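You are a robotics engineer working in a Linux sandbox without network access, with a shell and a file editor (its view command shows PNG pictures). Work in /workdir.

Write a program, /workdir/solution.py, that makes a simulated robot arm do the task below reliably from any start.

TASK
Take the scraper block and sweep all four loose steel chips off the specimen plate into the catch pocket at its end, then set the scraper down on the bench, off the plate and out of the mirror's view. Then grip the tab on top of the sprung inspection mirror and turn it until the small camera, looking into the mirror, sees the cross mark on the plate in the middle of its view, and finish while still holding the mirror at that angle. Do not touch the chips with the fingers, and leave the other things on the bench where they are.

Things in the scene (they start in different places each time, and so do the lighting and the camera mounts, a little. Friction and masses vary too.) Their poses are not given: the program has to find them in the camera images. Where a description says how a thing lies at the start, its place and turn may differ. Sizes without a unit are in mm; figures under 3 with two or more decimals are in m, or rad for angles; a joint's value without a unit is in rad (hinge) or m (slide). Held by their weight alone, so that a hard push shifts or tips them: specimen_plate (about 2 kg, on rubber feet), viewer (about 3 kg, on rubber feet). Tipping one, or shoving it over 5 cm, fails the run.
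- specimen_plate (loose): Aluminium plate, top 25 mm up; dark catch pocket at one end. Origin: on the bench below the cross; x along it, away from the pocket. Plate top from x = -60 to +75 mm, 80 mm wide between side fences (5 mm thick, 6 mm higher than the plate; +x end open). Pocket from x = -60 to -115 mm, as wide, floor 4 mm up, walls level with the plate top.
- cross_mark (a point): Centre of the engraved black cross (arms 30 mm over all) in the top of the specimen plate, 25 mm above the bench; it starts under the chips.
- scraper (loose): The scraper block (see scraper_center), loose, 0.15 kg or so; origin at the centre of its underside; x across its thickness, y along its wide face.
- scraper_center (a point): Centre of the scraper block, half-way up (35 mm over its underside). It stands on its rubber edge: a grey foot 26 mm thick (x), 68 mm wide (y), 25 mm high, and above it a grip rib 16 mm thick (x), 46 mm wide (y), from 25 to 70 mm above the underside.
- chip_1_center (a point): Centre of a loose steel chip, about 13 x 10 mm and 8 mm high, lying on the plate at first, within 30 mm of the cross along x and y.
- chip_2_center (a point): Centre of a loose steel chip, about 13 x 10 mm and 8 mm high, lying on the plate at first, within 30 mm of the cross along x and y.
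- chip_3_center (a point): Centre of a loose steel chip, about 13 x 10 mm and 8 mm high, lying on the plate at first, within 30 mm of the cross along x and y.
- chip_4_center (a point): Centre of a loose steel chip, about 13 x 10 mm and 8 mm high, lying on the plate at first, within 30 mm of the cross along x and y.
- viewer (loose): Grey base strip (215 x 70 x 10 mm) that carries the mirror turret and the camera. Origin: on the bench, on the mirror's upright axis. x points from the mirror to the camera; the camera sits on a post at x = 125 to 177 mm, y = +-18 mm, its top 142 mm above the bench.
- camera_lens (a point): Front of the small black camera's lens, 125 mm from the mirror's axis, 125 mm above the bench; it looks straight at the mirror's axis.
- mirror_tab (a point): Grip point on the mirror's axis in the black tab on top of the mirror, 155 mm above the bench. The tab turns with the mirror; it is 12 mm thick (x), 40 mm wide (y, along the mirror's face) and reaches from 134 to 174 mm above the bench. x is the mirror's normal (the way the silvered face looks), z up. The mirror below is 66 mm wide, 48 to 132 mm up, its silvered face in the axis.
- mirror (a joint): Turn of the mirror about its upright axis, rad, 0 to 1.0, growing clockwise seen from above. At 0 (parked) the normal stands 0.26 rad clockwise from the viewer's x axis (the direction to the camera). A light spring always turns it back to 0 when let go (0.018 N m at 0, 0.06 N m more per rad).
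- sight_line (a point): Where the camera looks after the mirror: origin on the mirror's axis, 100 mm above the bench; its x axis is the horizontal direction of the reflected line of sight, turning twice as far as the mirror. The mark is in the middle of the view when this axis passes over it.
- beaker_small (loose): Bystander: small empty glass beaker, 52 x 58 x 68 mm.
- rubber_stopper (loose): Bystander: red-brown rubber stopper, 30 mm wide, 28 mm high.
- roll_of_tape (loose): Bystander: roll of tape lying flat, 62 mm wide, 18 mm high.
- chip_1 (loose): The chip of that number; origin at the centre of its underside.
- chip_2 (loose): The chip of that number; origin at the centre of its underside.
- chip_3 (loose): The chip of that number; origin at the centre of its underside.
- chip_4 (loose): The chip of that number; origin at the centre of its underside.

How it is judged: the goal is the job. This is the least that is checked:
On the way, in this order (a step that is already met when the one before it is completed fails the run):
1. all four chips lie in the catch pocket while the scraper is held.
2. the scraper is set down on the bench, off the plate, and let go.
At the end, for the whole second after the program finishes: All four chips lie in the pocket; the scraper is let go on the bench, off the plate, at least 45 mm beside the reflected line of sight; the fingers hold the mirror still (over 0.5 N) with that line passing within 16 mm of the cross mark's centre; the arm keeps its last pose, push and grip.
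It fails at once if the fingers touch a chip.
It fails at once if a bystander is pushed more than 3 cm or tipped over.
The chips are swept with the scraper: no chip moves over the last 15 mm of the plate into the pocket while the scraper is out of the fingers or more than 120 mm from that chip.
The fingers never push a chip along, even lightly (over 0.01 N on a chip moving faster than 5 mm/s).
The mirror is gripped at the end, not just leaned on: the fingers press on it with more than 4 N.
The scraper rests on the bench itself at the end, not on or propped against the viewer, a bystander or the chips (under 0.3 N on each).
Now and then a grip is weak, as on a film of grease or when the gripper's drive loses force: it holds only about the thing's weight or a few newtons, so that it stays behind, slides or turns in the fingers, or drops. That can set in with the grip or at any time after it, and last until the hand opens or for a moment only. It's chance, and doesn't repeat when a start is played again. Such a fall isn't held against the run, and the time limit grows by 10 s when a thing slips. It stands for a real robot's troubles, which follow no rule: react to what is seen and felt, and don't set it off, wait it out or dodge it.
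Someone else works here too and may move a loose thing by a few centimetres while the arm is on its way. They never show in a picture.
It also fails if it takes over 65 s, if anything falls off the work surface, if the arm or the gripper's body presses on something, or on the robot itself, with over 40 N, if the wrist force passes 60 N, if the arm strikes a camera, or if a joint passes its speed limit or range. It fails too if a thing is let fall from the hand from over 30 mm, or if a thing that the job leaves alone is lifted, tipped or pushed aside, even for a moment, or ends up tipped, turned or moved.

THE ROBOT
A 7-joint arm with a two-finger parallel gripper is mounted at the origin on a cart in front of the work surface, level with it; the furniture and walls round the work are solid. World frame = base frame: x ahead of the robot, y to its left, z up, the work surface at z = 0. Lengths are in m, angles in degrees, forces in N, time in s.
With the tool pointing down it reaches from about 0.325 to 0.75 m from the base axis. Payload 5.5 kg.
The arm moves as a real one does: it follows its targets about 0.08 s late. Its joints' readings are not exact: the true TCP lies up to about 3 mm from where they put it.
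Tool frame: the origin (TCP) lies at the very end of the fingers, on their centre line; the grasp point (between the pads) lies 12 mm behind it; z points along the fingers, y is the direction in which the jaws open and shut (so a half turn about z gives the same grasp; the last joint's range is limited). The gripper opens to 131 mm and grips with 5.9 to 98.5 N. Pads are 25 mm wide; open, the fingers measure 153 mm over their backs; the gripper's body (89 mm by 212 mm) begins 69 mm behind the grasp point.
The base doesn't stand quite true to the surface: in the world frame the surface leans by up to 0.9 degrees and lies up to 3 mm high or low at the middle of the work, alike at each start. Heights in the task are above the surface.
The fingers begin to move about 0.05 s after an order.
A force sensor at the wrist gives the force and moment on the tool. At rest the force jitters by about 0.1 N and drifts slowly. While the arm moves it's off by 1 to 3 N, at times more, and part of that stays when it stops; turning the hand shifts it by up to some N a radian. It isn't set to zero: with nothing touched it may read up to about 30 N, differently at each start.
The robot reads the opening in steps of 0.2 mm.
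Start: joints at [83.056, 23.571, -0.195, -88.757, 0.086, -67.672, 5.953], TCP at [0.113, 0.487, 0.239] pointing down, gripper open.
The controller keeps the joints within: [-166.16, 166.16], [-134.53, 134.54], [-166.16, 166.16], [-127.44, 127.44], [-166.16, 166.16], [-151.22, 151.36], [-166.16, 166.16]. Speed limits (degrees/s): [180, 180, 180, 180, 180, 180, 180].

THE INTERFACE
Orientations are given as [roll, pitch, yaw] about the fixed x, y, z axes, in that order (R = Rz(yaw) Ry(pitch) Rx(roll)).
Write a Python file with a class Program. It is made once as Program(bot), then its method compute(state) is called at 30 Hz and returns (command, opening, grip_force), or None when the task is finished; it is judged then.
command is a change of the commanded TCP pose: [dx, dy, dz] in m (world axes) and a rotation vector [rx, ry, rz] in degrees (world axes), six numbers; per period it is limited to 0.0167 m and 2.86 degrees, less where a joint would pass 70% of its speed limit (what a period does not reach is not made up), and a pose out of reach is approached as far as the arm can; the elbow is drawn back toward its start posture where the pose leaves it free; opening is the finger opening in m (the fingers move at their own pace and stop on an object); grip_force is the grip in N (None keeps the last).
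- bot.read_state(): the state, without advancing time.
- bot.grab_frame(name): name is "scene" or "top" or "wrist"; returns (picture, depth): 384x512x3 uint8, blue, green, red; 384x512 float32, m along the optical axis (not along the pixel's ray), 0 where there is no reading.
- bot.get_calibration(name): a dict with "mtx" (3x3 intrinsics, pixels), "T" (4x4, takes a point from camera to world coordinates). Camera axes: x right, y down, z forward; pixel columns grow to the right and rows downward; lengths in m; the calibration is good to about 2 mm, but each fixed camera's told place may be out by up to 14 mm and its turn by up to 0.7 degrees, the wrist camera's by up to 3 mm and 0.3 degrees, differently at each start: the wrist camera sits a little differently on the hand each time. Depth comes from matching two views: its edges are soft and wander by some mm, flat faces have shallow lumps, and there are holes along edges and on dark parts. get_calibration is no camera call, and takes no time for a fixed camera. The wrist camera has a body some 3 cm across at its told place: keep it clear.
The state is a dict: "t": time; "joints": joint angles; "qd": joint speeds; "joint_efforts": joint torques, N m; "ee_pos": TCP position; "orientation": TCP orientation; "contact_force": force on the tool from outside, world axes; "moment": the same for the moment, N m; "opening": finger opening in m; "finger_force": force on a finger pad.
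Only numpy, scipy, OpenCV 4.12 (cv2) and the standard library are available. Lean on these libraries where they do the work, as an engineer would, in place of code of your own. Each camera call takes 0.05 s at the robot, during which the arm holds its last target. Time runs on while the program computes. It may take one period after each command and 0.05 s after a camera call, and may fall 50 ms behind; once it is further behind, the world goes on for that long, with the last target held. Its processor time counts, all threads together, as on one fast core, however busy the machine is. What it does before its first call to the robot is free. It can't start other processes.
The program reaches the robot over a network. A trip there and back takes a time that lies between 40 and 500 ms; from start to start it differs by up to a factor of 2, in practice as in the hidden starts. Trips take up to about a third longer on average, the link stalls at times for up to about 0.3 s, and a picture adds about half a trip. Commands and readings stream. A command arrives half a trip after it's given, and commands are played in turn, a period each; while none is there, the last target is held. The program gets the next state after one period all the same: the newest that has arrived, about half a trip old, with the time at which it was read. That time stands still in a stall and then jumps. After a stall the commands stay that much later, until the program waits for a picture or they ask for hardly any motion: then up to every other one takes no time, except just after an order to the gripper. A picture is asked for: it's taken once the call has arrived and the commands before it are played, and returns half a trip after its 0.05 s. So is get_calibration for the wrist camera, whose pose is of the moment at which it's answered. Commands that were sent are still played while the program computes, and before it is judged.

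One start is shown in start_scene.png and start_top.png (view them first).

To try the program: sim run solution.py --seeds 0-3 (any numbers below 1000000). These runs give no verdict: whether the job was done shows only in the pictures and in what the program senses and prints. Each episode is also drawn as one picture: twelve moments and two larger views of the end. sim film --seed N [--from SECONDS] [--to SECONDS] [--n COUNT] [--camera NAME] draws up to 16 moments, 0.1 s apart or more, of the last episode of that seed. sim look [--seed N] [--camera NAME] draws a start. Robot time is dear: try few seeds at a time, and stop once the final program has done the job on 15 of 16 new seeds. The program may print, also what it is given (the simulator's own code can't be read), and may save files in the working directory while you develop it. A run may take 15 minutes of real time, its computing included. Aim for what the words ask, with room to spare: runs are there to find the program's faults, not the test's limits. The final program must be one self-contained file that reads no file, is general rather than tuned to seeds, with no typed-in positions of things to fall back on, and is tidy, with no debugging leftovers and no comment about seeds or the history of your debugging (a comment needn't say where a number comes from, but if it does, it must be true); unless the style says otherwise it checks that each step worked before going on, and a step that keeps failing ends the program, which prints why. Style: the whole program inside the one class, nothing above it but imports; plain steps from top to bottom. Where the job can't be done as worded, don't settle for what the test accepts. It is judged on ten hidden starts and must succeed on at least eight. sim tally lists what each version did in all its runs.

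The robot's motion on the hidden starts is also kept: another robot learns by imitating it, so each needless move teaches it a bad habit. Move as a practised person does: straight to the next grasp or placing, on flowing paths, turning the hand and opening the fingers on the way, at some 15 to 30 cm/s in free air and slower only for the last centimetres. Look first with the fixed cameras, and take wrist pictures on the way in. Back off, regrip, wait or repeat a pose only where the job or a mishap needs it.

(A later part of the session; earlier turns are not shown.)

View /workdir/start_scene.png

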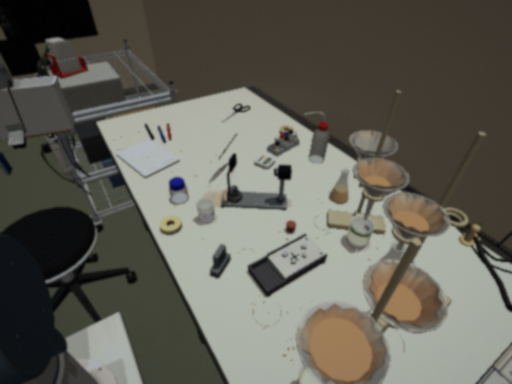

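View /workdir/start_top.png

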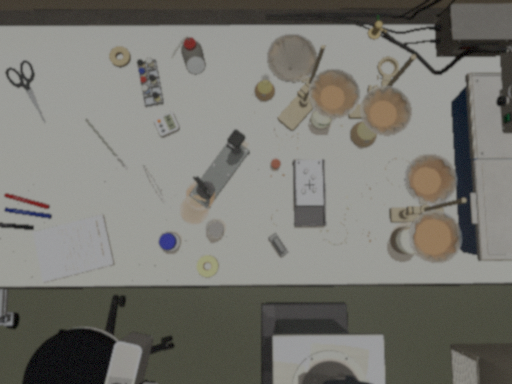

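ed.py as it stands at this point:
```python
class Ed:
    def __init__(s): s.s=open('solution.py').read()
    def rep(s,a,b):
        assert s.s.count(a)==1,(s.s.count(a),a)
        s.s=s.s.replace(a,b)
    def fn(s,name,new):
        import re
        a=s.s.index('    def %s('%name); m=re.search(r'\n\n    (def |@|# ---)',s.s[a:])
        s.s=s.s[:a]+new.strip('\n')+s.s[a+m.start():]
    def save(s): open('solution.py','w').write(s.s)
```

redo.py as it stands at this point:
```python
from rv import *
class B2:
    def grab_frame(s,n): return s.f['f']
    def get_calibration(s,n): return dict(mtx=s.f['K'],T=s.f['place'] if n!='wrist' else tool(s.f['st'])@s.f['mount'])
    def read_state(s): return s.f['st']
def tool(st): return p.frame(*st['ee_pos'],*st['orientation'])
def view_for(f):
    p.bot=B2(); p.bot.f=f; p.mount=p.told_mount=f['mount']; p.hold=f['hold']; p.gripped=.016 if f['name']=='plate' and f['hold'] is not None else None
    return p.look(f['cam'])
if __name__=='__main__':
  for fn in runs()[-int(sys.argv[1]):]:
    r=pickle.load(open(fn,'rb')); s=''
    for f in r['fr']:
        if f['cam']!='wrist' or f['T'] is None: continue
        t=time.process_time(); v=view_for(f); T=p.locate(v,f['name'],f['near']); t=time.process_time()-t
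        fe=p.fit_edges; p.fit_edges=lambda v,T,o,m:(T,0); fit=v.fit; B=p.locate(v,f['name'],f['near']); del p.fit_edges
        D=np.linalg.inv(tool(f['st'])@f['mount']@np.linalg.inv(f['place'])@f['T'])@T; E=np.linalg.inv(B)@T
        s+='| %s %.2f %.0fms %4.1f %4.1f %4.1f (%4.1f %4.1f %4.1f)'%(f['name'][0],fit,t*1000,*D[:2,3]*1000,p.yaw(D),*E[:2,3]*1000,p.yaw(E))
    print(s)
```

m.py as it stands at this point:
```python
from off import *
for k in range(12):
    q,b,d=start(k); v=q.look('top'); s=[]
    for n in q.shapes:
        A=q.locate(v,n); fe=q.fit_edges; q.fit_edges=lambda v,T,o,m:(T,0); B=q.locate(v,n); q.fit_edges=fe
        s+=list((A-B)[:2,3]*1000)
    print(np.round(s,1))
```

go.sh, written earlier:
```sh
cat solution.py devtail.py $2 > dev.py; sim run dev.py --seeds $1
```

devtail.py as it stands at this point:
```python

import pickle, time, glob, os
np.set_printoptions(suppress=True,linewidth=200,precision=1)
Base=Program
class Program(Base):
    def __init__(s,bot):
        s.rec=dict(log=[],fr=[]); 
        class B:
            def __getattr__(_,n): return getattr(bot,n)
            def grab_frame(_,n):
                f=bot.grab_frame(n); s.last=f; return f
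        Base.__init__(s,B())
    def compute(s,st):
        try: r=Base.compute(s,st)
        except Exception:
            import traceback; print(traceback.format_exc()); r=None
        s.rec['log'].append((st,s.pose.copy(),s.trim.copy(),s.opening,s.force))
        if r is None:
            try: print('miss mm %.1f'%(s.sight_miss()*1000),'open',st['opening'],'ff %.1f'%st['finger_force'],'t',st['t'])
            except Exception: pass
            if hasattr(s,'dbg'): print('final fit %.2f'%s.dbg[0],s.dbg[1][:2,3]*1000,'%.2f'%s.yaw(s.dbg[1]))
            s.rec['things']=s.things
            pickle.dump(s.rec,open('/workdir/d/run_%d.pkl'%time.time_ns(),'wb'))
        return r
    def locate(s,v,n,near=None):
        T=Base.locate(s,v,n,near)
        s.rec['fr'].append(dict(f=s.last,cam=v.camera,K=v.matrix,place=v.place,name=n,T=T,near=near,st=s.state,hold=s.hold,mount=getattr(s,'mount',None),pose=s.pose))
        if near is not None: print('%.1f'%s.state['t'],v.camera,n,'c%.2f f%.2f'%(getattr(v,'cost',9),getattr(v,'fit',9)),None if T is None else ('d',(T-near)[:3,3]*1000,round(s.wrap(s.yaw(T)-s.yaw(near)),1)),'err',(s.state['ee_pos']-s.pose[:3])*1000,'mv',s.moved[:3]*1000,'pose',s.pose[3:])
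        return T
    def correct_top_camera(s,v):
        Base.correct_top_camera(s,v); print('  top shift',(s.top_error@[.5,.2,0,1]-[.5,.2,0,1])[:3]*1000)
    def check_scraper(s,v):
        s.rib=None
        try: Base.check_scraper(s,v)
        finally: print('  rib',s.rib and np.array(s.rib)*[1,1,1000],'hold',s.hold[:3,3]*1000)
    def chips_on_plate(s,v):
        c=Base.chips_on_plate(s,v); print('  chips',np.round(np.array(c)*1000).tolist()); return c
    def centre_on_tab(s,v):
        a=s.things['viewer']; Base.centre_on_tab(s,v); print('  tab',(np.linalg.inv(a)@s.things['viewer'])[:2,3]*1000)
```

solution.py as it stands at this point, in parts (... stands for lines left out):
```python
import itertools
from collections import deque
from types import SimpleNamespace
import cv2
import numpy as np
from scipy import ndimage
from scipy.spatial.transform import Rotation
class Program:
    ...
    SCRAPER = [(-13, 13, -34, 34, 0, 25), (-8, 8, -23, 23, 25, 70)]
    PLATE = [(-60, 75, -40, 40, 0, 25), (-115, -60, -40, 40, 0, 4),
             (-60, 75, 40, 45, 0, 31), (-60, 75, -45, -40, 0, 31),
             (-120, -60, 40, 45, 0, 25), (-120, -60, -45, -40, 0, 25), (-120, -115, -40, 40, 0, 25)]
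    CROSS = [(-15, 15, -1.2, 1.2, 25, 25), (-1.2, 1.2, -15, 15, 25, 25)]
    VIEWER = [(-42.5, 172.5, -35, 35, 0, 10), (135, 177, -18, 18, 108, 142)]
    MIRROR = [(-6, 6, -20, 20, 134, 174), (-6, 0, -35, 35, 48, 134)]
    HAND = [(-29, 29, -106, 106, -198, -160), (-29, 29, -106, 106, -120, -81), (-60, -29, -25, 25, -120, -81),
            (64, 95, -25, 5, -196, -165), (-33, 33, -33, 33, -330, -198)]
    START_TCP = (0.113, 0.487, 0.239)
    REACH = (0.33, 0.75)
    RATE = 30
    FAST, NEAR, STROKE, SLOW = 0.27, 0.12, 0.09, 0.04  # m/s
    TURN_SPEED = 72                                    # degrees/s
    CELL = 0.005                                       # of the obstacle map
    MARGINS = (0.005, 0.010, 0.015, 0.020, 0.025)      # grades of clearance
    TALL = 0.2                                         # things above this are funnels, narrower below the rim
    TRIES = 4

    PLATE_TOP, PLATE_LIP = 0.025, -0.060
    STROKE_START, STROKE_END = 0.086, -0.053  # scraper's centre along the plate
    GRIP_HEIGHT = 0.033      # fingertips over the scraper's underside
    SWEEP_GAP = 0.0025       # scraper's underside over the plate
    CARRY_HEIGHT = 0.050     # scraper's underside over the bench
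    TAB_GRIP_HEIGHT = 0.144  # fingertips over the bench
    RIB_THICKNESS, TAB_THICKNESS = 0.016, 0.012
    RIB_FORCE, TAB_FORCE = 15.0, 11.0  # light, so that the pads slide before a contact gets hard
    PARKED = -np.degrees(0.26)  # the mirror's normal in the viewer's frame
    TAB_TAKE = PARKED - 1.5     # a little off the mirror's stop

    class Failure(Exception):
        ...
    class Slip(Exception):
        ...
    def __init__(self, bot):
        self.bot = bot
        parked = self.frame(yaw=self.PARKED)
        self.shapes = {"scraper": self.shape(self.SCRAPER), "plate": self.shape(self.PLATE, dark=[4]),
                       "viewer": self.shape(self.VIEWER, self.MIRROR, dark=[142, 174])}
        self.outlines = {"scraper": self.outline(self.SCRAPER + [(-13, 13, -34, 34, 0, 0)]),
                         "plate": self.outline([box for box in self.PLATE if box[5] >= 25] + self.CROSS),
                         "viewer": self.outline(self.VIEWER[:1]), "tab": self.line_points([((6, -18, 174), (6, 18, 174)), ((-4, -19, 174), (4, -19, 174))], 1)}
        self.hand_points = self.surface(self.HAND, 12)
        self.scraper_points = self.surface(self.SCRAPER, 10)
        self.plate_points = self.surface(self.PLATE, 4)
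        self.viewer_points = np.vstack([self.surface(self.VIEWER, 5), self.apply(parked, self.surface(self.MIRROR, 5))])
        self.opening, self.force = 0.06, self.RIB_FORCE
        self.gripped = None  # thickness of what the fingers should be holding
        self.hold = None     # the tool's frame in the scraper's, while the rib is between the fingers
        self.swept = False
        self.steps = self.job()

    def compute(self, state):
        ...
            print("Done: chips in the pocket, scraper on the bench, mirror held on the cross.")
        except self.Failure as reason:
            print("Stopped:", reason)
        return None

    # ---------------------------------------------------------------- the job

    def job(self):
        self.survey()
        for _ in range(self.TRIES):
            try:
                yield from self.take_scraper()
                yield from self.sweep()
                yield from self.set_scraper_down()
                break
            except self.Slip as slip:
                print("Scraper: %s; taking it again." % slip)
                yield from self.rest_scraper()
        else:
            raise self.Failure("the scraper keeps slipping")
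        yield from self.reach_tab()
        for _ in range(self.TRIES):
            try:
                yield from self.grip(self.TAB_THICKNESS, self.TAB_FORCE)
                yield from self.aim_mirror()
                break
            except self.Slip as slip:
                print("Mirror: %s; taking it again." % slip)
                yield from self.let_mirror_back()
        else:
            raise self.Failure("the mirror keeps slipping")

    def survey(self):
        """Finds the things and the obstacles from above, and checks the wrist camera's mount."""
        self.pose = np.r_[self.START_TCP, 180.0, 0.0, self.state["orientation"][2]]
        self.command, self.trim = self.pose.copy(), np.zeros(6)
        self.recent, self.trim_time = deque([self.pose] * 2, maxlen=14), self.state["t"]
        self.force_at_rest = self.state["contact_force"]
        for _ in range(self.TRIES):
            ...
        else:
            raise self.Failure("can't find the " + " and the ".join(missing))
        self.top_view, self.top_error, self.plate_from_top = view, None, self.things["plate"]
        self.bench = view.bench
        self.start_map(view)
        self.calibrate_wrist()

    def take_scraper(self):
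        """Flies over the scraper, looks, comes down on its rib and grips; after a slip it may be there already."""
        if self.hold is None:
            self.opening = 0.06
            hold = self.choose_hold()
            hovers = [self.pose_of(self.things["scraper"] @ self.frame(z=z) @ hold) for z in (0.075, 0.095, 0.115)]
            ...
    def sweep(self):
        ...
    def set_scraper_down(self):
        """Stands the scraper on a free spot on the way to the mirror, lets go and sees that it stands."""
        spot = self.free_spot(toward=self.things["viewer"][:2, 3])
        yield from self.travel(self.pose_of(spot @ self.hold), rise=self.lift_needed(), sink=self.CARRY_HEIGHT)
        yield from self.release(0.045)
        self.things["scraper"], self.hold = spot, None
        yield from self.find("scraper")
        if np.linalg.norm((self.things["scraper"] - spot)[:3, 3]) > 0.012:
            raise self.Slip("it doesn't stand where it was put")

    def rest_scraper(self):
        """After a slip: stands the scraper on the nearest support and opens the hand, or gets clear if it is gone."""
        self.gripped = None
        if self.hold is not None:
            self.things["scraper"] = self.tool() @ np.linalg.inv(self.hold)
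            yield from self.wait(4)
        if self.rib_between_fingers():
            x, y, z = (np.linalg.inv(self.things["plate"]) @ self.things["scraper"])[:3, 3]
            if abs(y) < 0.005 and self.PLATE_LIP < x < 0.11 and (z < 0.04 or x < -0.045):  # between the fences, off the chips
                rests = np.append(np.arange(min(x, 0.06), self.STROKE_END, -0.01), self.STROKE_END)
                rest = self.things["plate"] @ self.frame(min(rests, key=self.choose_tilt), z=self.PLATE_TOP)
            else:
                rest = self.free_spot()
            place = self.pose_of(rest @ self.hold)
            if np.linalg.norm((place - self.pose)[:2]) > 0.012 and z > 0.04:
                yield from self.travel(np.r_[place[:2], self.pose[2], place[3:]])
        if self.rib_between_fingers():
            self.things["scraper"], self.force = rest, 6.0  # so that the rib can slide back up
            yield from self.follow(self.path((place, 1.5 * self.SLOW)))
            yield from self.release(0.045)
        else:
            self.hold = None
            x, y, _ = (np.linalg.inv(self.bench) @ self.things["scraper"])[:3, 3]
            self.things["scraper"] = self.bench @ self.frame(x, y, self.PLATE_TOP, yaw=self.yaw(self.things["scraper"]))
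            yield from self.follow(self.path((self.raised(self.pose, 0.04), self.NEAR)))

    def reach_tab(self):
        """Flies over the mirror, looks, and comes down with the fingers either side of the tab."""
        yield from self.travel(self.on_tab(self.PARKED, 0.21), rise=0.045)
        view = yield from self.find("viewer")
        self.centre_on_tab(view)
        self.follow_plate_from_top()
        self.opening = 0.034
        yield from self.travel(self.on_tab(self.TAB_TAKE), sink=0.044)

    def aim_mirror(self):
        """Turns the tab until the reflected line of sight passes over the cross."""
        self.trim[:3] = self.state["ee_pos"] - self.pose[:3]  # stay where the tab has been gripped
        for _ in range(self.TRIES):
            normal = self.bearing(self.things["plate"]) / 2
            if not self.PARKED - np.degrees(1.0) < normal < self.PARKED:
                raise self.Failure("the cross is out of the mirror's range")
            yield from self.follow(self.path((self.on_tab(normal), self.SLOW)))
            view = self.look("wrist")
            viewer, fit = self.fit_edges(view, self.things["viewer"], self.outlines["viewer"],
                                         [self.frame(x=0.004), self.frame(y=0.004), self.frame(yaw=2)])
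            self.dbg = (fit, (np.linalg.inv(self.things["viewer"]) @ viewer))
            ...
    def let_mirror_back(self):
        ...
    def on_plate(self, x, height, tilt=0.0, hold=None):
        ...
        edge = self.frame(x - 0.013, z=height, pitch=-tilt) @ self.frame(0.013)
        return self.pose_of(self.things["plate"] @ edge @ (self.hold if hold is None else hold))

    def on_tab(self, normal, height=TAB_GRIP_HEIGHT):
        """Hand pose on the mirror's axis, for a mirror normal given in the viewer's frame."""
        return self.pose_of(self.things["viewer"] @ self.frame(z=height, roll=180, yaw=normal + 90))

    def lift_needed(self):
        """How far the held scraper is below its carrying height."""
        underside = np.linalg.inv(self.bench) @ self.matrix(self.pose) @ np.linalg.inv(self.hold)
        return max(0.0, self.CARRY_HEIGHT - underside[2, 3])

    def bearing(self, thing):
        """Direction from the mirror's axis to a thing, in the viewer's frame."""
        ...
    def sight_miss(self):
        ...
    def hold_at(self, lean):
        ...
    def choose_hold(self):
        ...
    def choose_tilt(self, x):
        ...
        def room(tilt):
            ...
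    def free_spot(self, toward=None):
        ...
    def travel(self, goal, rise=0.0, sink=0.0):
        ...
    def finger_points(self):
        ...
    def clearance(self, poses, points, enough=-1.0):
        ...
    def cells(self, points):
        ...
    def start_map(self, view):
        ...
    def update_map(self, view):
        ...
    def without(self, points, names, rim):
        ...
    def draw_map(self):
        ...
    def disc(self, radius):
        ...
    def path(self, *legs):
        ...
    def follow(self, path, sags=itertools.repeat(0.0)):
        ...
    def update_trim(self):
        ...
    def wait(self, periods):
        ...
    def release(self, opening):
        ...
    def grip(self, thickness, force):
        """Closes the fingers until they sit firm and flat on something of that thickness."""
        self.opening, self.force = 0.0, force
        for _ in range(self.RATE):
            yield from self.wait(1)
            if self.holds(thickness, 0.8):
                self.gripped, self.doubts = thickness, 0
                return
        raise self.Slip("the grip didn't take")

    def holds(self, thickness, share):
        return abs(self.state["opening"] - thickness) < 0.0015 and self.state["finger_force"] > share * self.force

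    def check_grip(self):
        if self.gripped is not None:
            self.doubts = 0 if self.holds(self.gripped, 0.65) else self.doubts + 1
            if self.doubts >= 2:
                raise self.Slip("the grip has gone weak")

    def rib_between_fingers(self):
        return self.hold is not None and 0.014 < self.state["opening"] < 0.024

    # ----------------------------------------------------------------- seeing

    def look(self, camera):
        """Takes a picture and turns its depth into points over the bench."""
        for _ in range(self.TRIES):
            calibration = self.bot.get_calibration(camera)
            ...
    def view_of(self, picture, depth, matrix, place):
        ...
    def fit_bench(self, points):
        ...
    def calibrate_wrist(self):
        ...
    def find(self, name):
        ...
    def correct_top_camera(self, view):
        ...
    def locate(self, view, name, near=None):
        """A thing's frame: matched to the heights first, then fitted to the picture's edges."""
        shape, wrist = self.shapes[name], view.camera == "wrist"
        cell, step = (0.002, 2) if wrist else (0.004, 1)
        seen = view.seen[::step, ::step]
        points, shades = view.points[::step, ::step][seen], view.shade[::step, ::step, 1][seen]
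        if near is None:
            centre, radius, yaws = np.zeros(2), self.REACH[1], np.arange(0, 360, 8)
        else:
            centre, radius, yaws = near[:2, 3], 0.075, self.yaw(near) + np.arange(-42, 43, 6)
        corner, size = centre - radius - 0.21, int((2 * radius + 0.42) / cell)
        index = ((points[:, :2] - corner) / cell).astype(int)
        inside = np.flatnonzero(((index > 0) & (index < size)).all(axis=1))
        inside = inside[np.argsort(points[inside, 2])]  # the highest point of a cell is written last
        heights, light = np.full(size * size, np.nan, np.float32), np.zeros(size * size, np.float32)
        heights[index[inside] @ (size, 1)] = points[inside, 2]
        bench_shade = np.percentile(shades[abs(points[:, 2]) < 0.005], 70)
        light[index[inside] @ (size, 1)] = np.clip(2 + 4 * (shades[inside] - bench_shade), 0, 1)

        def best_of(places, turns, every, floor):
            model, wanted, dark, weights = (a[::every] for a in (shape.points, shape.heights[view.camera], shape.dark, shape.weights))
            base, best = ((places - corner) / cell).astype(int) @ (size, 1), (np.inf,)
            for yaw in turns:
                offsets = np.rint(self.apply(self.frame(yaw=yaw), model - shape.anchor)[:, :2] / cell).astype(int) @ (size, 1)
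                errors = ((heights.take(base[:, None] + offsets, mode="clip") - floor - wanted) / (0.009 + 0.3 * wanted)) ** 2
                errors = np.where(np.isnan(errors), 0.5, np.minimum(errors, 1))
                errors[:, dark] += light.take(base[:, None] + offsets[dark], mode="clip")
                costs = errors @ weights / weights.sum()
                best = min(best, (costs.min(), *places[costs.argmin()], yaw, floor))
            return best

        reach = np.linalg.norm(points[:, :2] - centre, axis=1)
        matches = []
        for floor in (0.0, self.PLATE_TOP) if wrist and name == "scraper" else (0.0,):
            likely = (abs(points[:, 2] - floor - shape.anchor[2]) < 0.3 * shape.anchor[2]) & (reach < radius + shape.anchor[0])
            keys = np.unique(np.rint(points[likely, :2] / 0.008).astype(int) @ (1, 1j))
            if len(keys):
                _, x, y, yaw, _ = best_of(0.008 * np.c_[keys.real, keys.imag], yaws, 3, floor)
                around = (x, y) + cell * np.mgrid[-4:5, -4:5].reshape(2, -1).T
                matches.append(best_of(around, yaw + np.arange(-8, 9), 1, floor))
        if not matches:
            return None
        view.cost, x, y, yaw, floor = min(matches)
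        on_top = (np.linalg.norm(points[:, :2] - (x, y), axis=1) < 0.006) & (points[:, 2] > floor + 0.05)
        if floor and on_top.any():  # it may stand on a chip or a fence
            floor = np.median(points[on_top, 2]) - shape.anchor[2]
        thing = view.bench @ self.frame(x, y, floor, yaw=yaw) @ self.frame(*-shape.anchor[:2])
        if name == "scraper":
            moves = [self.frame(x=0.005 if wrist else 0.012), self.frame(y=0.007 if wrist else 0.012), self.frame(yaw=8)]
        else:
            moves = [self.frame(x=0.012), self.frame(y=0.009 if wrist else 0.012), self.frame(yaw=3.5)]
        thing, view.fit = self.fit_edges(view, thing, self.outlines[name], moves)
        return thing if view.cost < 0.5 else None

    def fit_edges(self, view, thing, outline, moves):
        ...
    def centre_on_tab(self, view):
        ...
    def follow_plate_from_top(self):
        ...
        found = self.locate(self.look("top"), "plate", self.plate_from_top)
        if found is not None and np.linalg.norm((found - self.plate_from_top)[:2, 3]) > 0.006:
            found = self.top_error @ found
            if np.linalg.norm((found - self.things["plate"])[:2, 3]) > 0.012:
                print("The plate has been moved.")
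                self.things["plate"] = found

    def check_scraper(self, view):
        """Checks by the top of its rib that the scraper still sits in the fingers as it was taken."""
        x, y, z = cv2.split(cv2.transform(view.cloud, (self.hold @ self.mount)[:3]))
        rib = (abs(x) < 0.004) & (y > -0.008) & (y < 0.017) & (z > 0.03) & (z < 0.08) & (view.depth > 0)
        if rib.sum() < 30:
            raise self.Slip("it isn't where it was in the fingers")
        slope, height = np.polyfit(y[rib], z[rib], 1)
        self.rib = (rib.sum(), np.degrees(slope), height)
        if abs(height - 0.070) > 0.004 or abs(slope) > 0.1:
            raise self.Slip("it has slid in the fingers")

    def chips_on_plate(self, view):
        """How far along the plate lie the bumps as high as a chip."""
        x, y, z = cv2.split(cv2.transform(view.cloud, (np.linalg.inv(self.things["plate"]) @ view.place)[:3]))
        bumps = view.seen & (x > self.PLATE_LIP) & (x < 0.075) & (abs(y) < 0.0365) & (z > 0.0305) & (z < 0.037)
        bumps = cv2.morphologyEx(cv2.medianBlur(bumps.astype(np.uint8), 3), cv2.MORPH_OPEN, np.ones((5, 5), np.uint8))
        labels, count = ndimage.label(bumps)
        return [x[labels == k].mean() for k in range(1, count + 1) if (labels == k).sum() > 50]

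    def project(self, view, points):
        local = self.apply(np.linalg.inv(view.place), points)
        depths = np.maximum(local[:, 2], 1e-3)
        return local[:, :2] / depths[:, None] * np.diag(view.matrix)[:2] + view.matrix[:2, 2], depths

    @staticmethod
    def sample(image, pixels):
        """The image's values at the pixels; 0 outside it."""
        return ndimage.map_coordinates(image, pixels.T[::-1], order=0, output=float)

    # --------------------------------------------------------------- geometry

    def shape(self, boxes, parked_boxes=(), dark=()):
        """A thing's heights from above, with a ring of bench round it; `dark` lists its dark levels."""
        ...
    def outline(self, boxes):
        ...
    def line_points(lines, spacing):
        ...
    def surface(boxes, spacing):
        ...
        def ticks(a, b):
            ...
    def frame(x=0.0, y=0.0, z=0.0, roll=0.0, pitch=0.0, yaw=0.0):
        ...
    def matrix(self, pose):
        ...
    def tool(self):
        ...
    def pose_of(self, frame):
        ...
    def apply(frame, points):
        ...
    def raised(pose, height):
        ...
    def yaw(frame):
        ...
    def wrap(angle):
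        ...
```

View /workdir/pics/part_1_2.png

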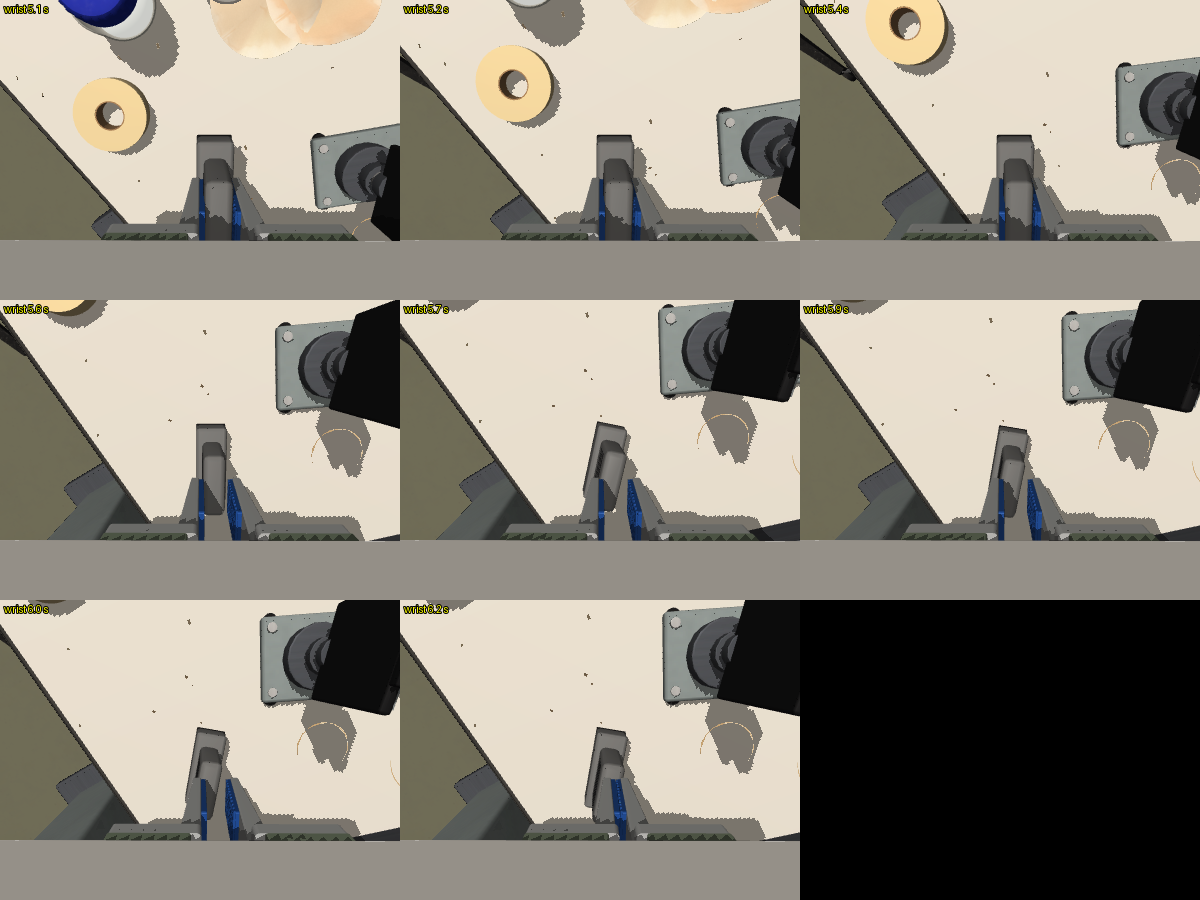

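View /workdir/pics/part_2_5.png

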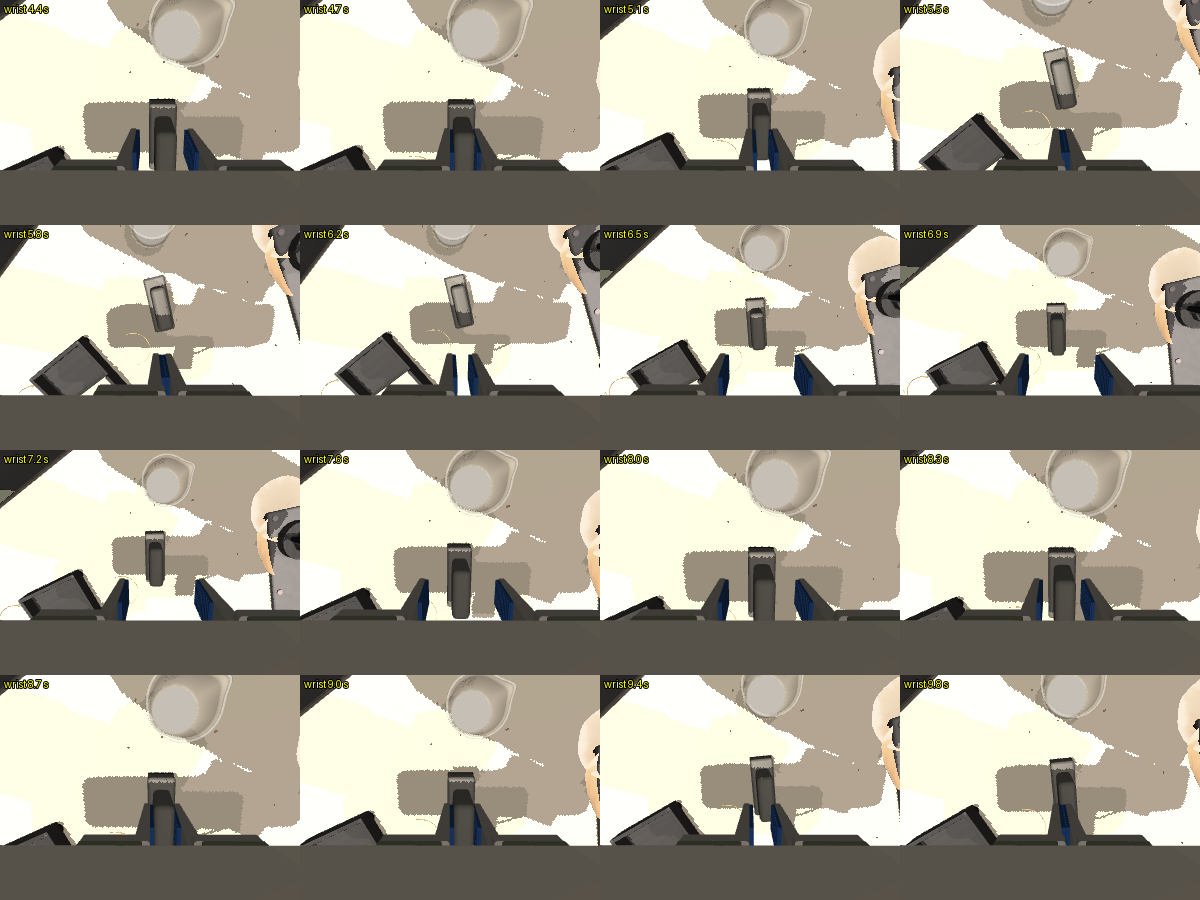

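```bash
cd /workdir; python3 - <<'E'
from ed import Ed
e=Ed()
e.rep("CARRY_HEIGHT = 0.050     # scraper's underside over the bench","CARRY_HEIGHT = 0.060     # scraper's underside over the bench")
e.fn('job','''
    def job(self):
        self.survey()
        yield from self.reach_scraper()
        for _ in range(self.GRIPS):
            try:
                yield from self.take_scraper()
                yield from self.sweep()
                yield from self.set_scraper_down()
                break
            except self.Slip as slip:
                print("Scraper: %s; taking it again." % slip)
                yield from self.rest_scraper()
        else:
            raise self.Failure("the scraper keeps slipping")
        yield from self.reach_tab()
        for _ in range(self.GRIPS):
            try:
                yield from self.grip(self.TAB_THICKNESS, self.TAB_FORCE)
                yield from self.aim_mirror()
                break
            except self.Slip as slip:
                print("Mirror: %s; taking it again." % slip)
                yield from self.let_mirror_back()
        else:
            raise self.Failure("the mirror keeps slipping")
''')
e.rep("    TRIES = 4\n","    TRIES, GRIPS = 3, 6\n")
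e.fn('take_scraper','''
    def reach_scraper(self):
        """Flies to just over the scraper, with the hand turned to it."""
        hold = self.choose_hold()
        hovers = [self.pose_of(self.things["scraper"] @ self.frame(z=z) @ hold) for z in (0.075, 0.095, 0.115)]
        yield from self.travel(max(hovers, key=lambda pose: min(self.clearance([pose], self.hand_points), 0.02)))

    def take_scraper(self):
        """Looks at the scraper, comes down on its rib and grips."""
        yield from self.find("scraper")
        hold = self.choose_hold()
        grasp = self.pose_of(self.things["scraper"] @ hold)
        x, y, z = (np.linalg.inv(self.things["scraper"]) @ self.matrix(self.pose))[:3, 3]
        if self.state["opening"] > 0.04 and abs(x) < 0.01 and abs(y) < 0.03 and abs(grasp[5] - self.pose[5]) < 20 and z < 0.08:
            yield from self.follow(self.path((grasp, 1.5 * self.SLOW)))  # the fingers are still astride the rib
        else:
            self.opening = 0.06
            yield from self.travel(grasp, rise=max(0.0, 0.09 - z), sink=0.055)
        self.hold = hold
        yield from self.grip(self.RIB_THICKNESS, self.RIB_FORCE)
        self.hold[1:3, 3] = (np.linalg.inv(self.things["scraper"]) @ self.tool())[1:3, 3]
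''')
e.fn('rest_scraper','''
    def rest_scraper(self):
        """After a slip: stands the scraper on the nearest support and opens the hand, or gets clear if it is gone."""
        self.gripped = None
        if self.hold is not None:
            yield from self.wait(5)
            view = self.look("wrist")
            self.things["scraper"] = self.tool() @ np.linalg.inv(self.hold)
            try:
                yield from self.stand_scraper(view)
            except self.Slip:
                self.gripped, self.things["scraper"] = None, self.tool() @ np.linalg.inv(self.hold)
                yield from self.follow(self.path((self.raised(self.pose, max(0.0, 0.125 - self.pose[2])), self.NEAR)))
            self.hold = None
        self.firm = True

    def stand_scraper(self, view):
        """Brings a scraper that has slid or turned in the fingers down on its underside and lets go."""
        slide = self.slide_in_fingers(view)
        if slide is None or not self.holds(self.RIB_THICKNESS, 0.0):
            raise self.Slip("it is gone")
        self.hold = np.linalg.inv(slide) @ self.hold
        self.gripped, self.firm = self.RIB_THICKNESS, False
        scraper = self.tool() @ np.linalg.inv(self.hold)
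        x, y, z = (np.linalg.inv(self.things["plate"]) @ scraper)[:3, 3]
        between_fences = abs(y) < 0.006 and self.PLATE_LIP < x < 0.11 and (z < 0.04 or x < -0.045)
        if between_fences and z > 0.02:
            places = np.append(np.arange(min(x, 0.06), self.STROKE_END, -0.01), self.STROKE_END)
            rest = self.things["plate"] @ self.frame(min(places, key=self.choose_tilt), z=self.PLATE_TOP)
        else:
            rest = scraper if z < 0.004 and scraper[2, 2] > 0.99 else self.free_spot()
        # The hand leans 30 degrees at most; from the rest of a turn the scraper rights itself.
        lean = self.pose_of(self.hold)[4]
        left = lean - np.clip(lean, -30, 30)
        place = self.pose_of(rest @ self.frame(z=0.034 * abs(np.sin(np.radians(left))), roll=left) @ self.hold)
        if np.linalg.norm((place - self.pose)[:2]) > 0.015 and not between_fences:
            yield from self.travel(place, rise=self.lift_needed(0.04), sink=0.04)
        elif np.linalg.norm((place - self.pose)[:3]) > 0.004:
            yield from self.follow(self.path((place, self.SLOW)))
        yield from self.release(0.05)
        self.things["scraper"] = rest
''')
e.rep("        self.swept = False\n","        self.firm = True     # whether the grip is expected to have its full force\n        self.swept = False\n")
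e.rep("self.holds(self.gripped, 0.65)","self.holds(self.gripped, 0.65 if self.firm else 0.0)")
e.rep('''self.state["finger_force"] > share''','''self.state["finger_force"] >= share''')
e.rep('''
    def rib_between_fingers(self):
        return self.hold is not None and 0.014 < self.state["opening"] < 0.024
''','')
e.rep("        for _ in range(self.RATE):\n            yield from self.wait(1)\n            if self.holds","        for _ in range(int(0.8 * self.RATE)):\n            yield from self.wait(1)\n            if self.holds")
e.rep('def lift_needed(self):\n        """How far the held scraper is below its carrying height."""','def lift_needed(self, height=CARRY_HEIGHT):\n        """How far the held scraper\'s underside is below a height."""')
e.rep("max(0.0, self.CARRY_HEIGHT - underside[2, 3])","max(0.0, height - underside[2, 3])")
e.rep("> 0.012:\n            raise self.Slip(\"it doesn't","> 0.015:\n            raise self.Slip(\"it doesn't")
e.fn('check_scraper','''
    def check_scraper(self, view):
        slide = self.slide_in_fingers(view)
        self.rib = None if slide is None else (*slide[1:3, 3] * 1000, np.degrees(slide[2, 1]))
        if slide is None or abs(slide[2, 3]) > 0.004 or abs(slide[1, 3]) > 0.007 or abs(slide[2, 1]) > 0.1:
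            raise self.Slip("it has slid in the fingers")

    def slide_in_fingers(self, view):
        """The scraper's frame in the one it should have, from its profile between the pads; None if it isn't there."""
        points = cv2.transform(view.cloud, (self.hold @ self.mount)[:3])
        x, y, z = cv2.split(points)
        profile = points[(abs(x) < 0.004) & (abs(y) < 0.08) & (z < 0.095) & (view.points[..., 2] > 0.036) & (view.depth > 0)]
        if len(profile) < 100:
            return None
        profile = profile[::len(profile) // 100] @ (0, 1, 1j) - 1j * self.GRIP_HEIGHT  # y + iz, from the grip
        best = np.array([0, -0.015, 0])
        for shift, turn in ((np.arange(-27, 28, 3), np.arange(-72, 73, 4)), (np.arange(-3, 3.1, 0.5), np.arange(-4, 5))):
            trials = best + np.reshape(np.meshgrid(shift / 1000, shift / 1000, np.radians(turn)), (3, -1)).T
            moves = trials[:, :2] @ (1, 1j)
            local = 1000 * ((profile - moves[:, None]) * np.exp(-1j * trials[:, 2:]) + 1j * self.GRIP_HEIGHT)
            gaps = self.profile_distance[np.int32(np.clip(local.real + 50.5, 0, 100)), np.int32(np.clip(local.imag + 0.5, 0, 100))]
            costs = (np.minimum(gaps / 3, 1) ** 2).mean(axis=1) + 0.05 * abs(trials[:, 2]) + 2 * abs(moves)
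            best = trials[costs.argmin()]
        self.cost = costs.min()
        if costs.min() > 0.7:
            return None
        return self.frame(0, best[0], best[1] + self.GRIP_HEIGHT, roll=np.degrees(best[2])) @ self.frame(z=-self.GRIP_HEIGHT)
''')
e.rep("        self.plate_points =",'''        profile = [(-34, 0), (-34, 25), (-23, 25), (-23, 70), (23, 70), (23, 25), (34, 25), (34, 0)]
        drawn = cv2.polylines(np.ones((101, 101), np.uint8), [np.int32(profile) + (50, 0)], False, 0)
        self.profile_distance = ndimage.distance_transform_edt(drawn).T  # mm from the scraper's outline, by [y + 50, z]
        self.plate_points =''')
e.rep("        return thing if view.cost < 0.5 else None","        return thing if view.cost < 0.45 and view.fit > (0.46 if wrist else 0.25) else None")
e.save()
E
sed -i "s/np.array(s.rib)\*\[1,1,1000\]/np.array(s.rib)/" devtail.py
cat > m.py <<'E'
from redo import *
for fn in runs():
    r=pickle.load(open(fn,'rb')); s=''
    for f in r['fr']:
        if f['cam']!='wrist' or f['hold'] is None: continue
        v=view_for(f); t=time.process_time(); p.cost=9; S=p.slide_in_fingers(v); t=time.process_time()-t
        s+='| %s %.0fms c%.2f '%(f['name'][0],t*1000,p.cost)+('None' if S is None else '%.1f %.1f %.0f'%(*S[1:3,3]*1000,np.degrees(np.arctan2(S[2,1],S[1,1]))))
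    print(s)
E
OMP_NUM_THREADS=1 python3 m.py
```

```text
| p 95ms c0.08 -1.0 1.0 0| p 57ms c0.08 4.0 3.2 7

| p 49ms c0.08 -0.5 -0.5 0| p 52ms c0.06 -1.6 0.0 -1
| p 62ms c0.06 -0.6 0.0 -1| p 50ms c0.06 -0.6 0.0 -1
| p 37ms c0.07 -1.2 0.5 -2| p 40ms c0.08 0.5 0.5 0
| p 40ms c0.07 -1.1 -1.0 -1| p 41ms c0.06 -1.6 -1.0 -1
| p 42ms c0.08 0.4 -1.0 -1| p 44ms c0.08 1.0 -1.0 0
| p 50ms c0.08 -2.1 0.0 -1| p 50ms c0.06 -1.5 0.0 0
| p 51ms c0.08 -0.6 0.0 -1| p 49ms c0.07 -1.7 0.0 -2
| p 49ms c0.07 -0.6 0.5 -1| p 48ms c0.08 -0.6 0.0 -1
| p 47ms c0.07 -1.1 0.5 -1| p 49ms c0.07 -1.1 0.5 -1
| s 51ms c0.06 -1.1 -3.0 -1| s 50ms c0.08 -1.1 -3.5 -1| p 48ms c0.32 50.4 8.1 53| s 49ms c0.15 1.9 -3.8 12
| p 46ms c0.07 -0.6 -0.5 -1| s 43ms c0.24 1.6 -2.0 1| p 41ms c0.07 -1.1 0.5 -1| p 41ms c0.07 -0.5 0.5 0
```

```bash
cd /workdir; cat > inj.txt <<'E'

Dev=Program
class Program(Dev):
    # loosens the fingers for LOOSE periods, DELAY s after the n-th grip; then the force reads FF until the hand opens
    def compute(s,st):
        if not hasattr(s,'n'): s.n=0; s.was=None; s.t0=None; s.over=False; s.k=0
        if s.gripped and not s.was and s.firm:
            s.n+=s.gripped==THICK
            if s.n==1 and s.t0 is None: s.t0=st['t']+DELAY; s.th=s.gripped
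        s.was=s.gripped
        act=s.t0 is not None and st['t']>s.t0 and not s.over
        if act:
            s.k+=1
            if s.k==1: print('INJECT',st['t'],st['ee_pos']*1000)
            if s.k>3 and st['opening']>s.th-.001: st=dict(st,finger_force=FF)
        r=Dev.compute(s,st)
        if r and act:
            if r[1]>0: s.over=True
            elif s.k<=LOOSE: r=(r[0],s.th+.0004,5.9)
        return r
E
cat > inj.sh <<'E'
(cat inj.txt; echo "THICK=$2;DELAY=$3;LOOSE=$4;FF=$5") > inj_tail.txt; sh go.sh $1 inj_tail.txt | grep -v "tab \[\|top shift" | sed 's/ err .*//' | cut -c1-170
E
sh inj.sh 12 .016 0.9 5 4.7; sh inj.sh 13 .016 1.0 3 15; sh inj.sh 14 .012 0.3 0 4.7; sh inj.sh 15 .016 0.2 3 4.7
```

```text
seed 12: stopped at 3.57 s: the arm or the gripper's body pressed on something with over 40 N (gripper body/arm wrist3 on mirror_c4) (3.57 s, 0.38 s of it while the progr
  peaks (forces smoothed over 0.04 s; joint_speed as a share of its limit): {'wrist_N': 40.12, 'joint_speed': 0.18}
  printed:
    3.0 wrist scraper c0.13 f0.67 ('d', array([ 2.2,  1.4, -0. ]), np.float64(-0.4))
seed 12 drawn, picture: /workdir/pics/film_29_12.png
1 run
seed 13: ran (24.24 s, 0.59 s of it while the program computed)
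  peaks (forces smoothed over 0.04 s; joint_speed as a share of its limit): {'wrist_N': 17.45, 'joint_speed': 0.35}; upsets: ['scraper was moved 32 mm at 1.5 s']
  printed:
    2.8 wrist scraper c0.20 f0.63 ('d', array([-19.8, -22. ,   0.1]), np.float64(-0.0))
    INJECT 5.3667 [472.9 173.9  97.8]
    6.7 wrist plate c0.21 f0.62 ('d', array([ 1.7,  2.1, -0.5]), np.float64(-0.3))
      rib [-0.6 -4.5 -1. ] hold [ 0.  -0.9 32.5]
    Scraper: it has slid in the fingers; taking it again.
    9.0 wrist scraper c0.23 f0.55 ('d', array([-0.2,  0.1,  0.2]), np.float64(1.1))
    11.6 wrist plate c0.21 f0.59 ('d', array([-0.3, -0. ,  0. ]), np.float64(0.1))
      rib [-1.2 -0.5 -2. ] hold [ 0.  -1.3 33.6]
      chips [12.0, -24.0, 41.0, 10.0]
    15.4 wrist plate c0.19 f0.55 ('d', array([-0.8,  0.2,  0. ]), np.float64(0.4))
      chips []
      rib [ 0.  -0.5  0. ] hold [ 0.  -1.3 33.6]
    17.5 wrist scraper c0.20 f0.62 ('d', array([-0.3, -0.1,  0. ]), np.float64(0.4))
    19.5 wrist viewer c0.25 f0.63 ('d', array([-2.1,  4.6,  0.4]), np.float64(0.1))
    19.8 top plate c0.24 f0.47 ('d', array([ 1.1, -0.1,  0.1]), np.float64(-0.2))
    Done: chips in the pocket, scraper on the bench, mirror held on the cross.
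    miss mm 0.5 open 0.01188 ff 11.0 t 22.875
    final fit 0.63 [0.8 0.2] -0.00
seed 13 drawn, picture: /workdir/pics/film_30_13.png
1 run
seed 14: ran (11.97 s, 0.33 s of it while the program computed)
  peaks (forces smoothed over 0.04 s; joint_speed as a share of its limit): {'wrist_N': 14.56, 'joint_speed': 0.39}
  printed:
    2.4 wrist scraper c0.17 f0.56 ('d', array([ 2.7,  5.7, -0. ]), np.float64(-0.6))
    6.6 wrist plate c0.18 f0.67 ('d', array([2.8, 1.9, 1.8]), np.float64(-0.6))
      rib [-1.7 -3.5 -2. ] hold [ 0.  -0.6 33. ]
      chips [-16.0, 57.0, -22.0, 17.0]
    10.2 wrist plate c0.44 f0.22 None
    10.4 wrist plate c0.46 f0.19 None
    10.6 wrist plate c0.45 f0.22 None
    Stopped: can't find the plate from close by
    miss mm -172.0 open 0.016005 ff 14.9 t 10.4667
seed 14 drawn, picture: /workdir/pics/film_31_14.png
1 run
seed 15: ran (22.48 s, 0.47 s of it while the program computed)
  peaks (forces smoothed over 0.04 s; joint_speed as a share of its limit): {'wrist_N': 16.6, 'joint_speed': 0.3}
  printed:
    2.6 wrist scraper c0.16 f0.61 ('d', array([-5.1, -1.1,  0.1]), np.float64(-0.6))
    INJECT 4.5 [343.1 251.7  35.4]
    Scraper: the grip has gone weak; taking it again.
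    7.0 wrist scraper c0.19 f0.64 ('d', array([-0.1,  1.1, -0.4]), np.float64(-0.3))
    10.6 wrist plate c0.27 f0.60 ('d', array([ 0.1, -3.3,  1.5]), np.float64(-0.2))
      rib [-0.6 -0.5 -1. ] hold [ 0.   0.2 32.8]
      chips [46.0, -41.0, 17.0, -20.0]
    14.2 wrist plate c0.19 f0.60 ('d', array([-0.7, -0.3, -0.4]), np.float64(0.4))
      chips []
      rib [-1.2  0.  -2. ] hold [ 0.   0.2 32.8]
    16.3 wrist scraper c0.19 f0.69 ('d', array([-0.5, -0. ,  0.2]), np.float64(0.1))
    18.3 wrist viewer c0.25 f0.67 ('d', array([-2.5, -0.1,  2.1]), np.float64(0.1))
    18.4 top plate c0.27 f0.45 ('d', array([ 0.7,  1.8, -0.2]), np.float64(0.3))
    Done: chips in the pocket, scraper on the bench, mirror held on the cross.
    miss mm -1.5 open 0.01188 ff 11.0 t 21.125
    final fit 0.67 [0.4 1. ] -0.17
seed 15 drawn, picture: /workdir/pics/film_32_15.png
1 run
```

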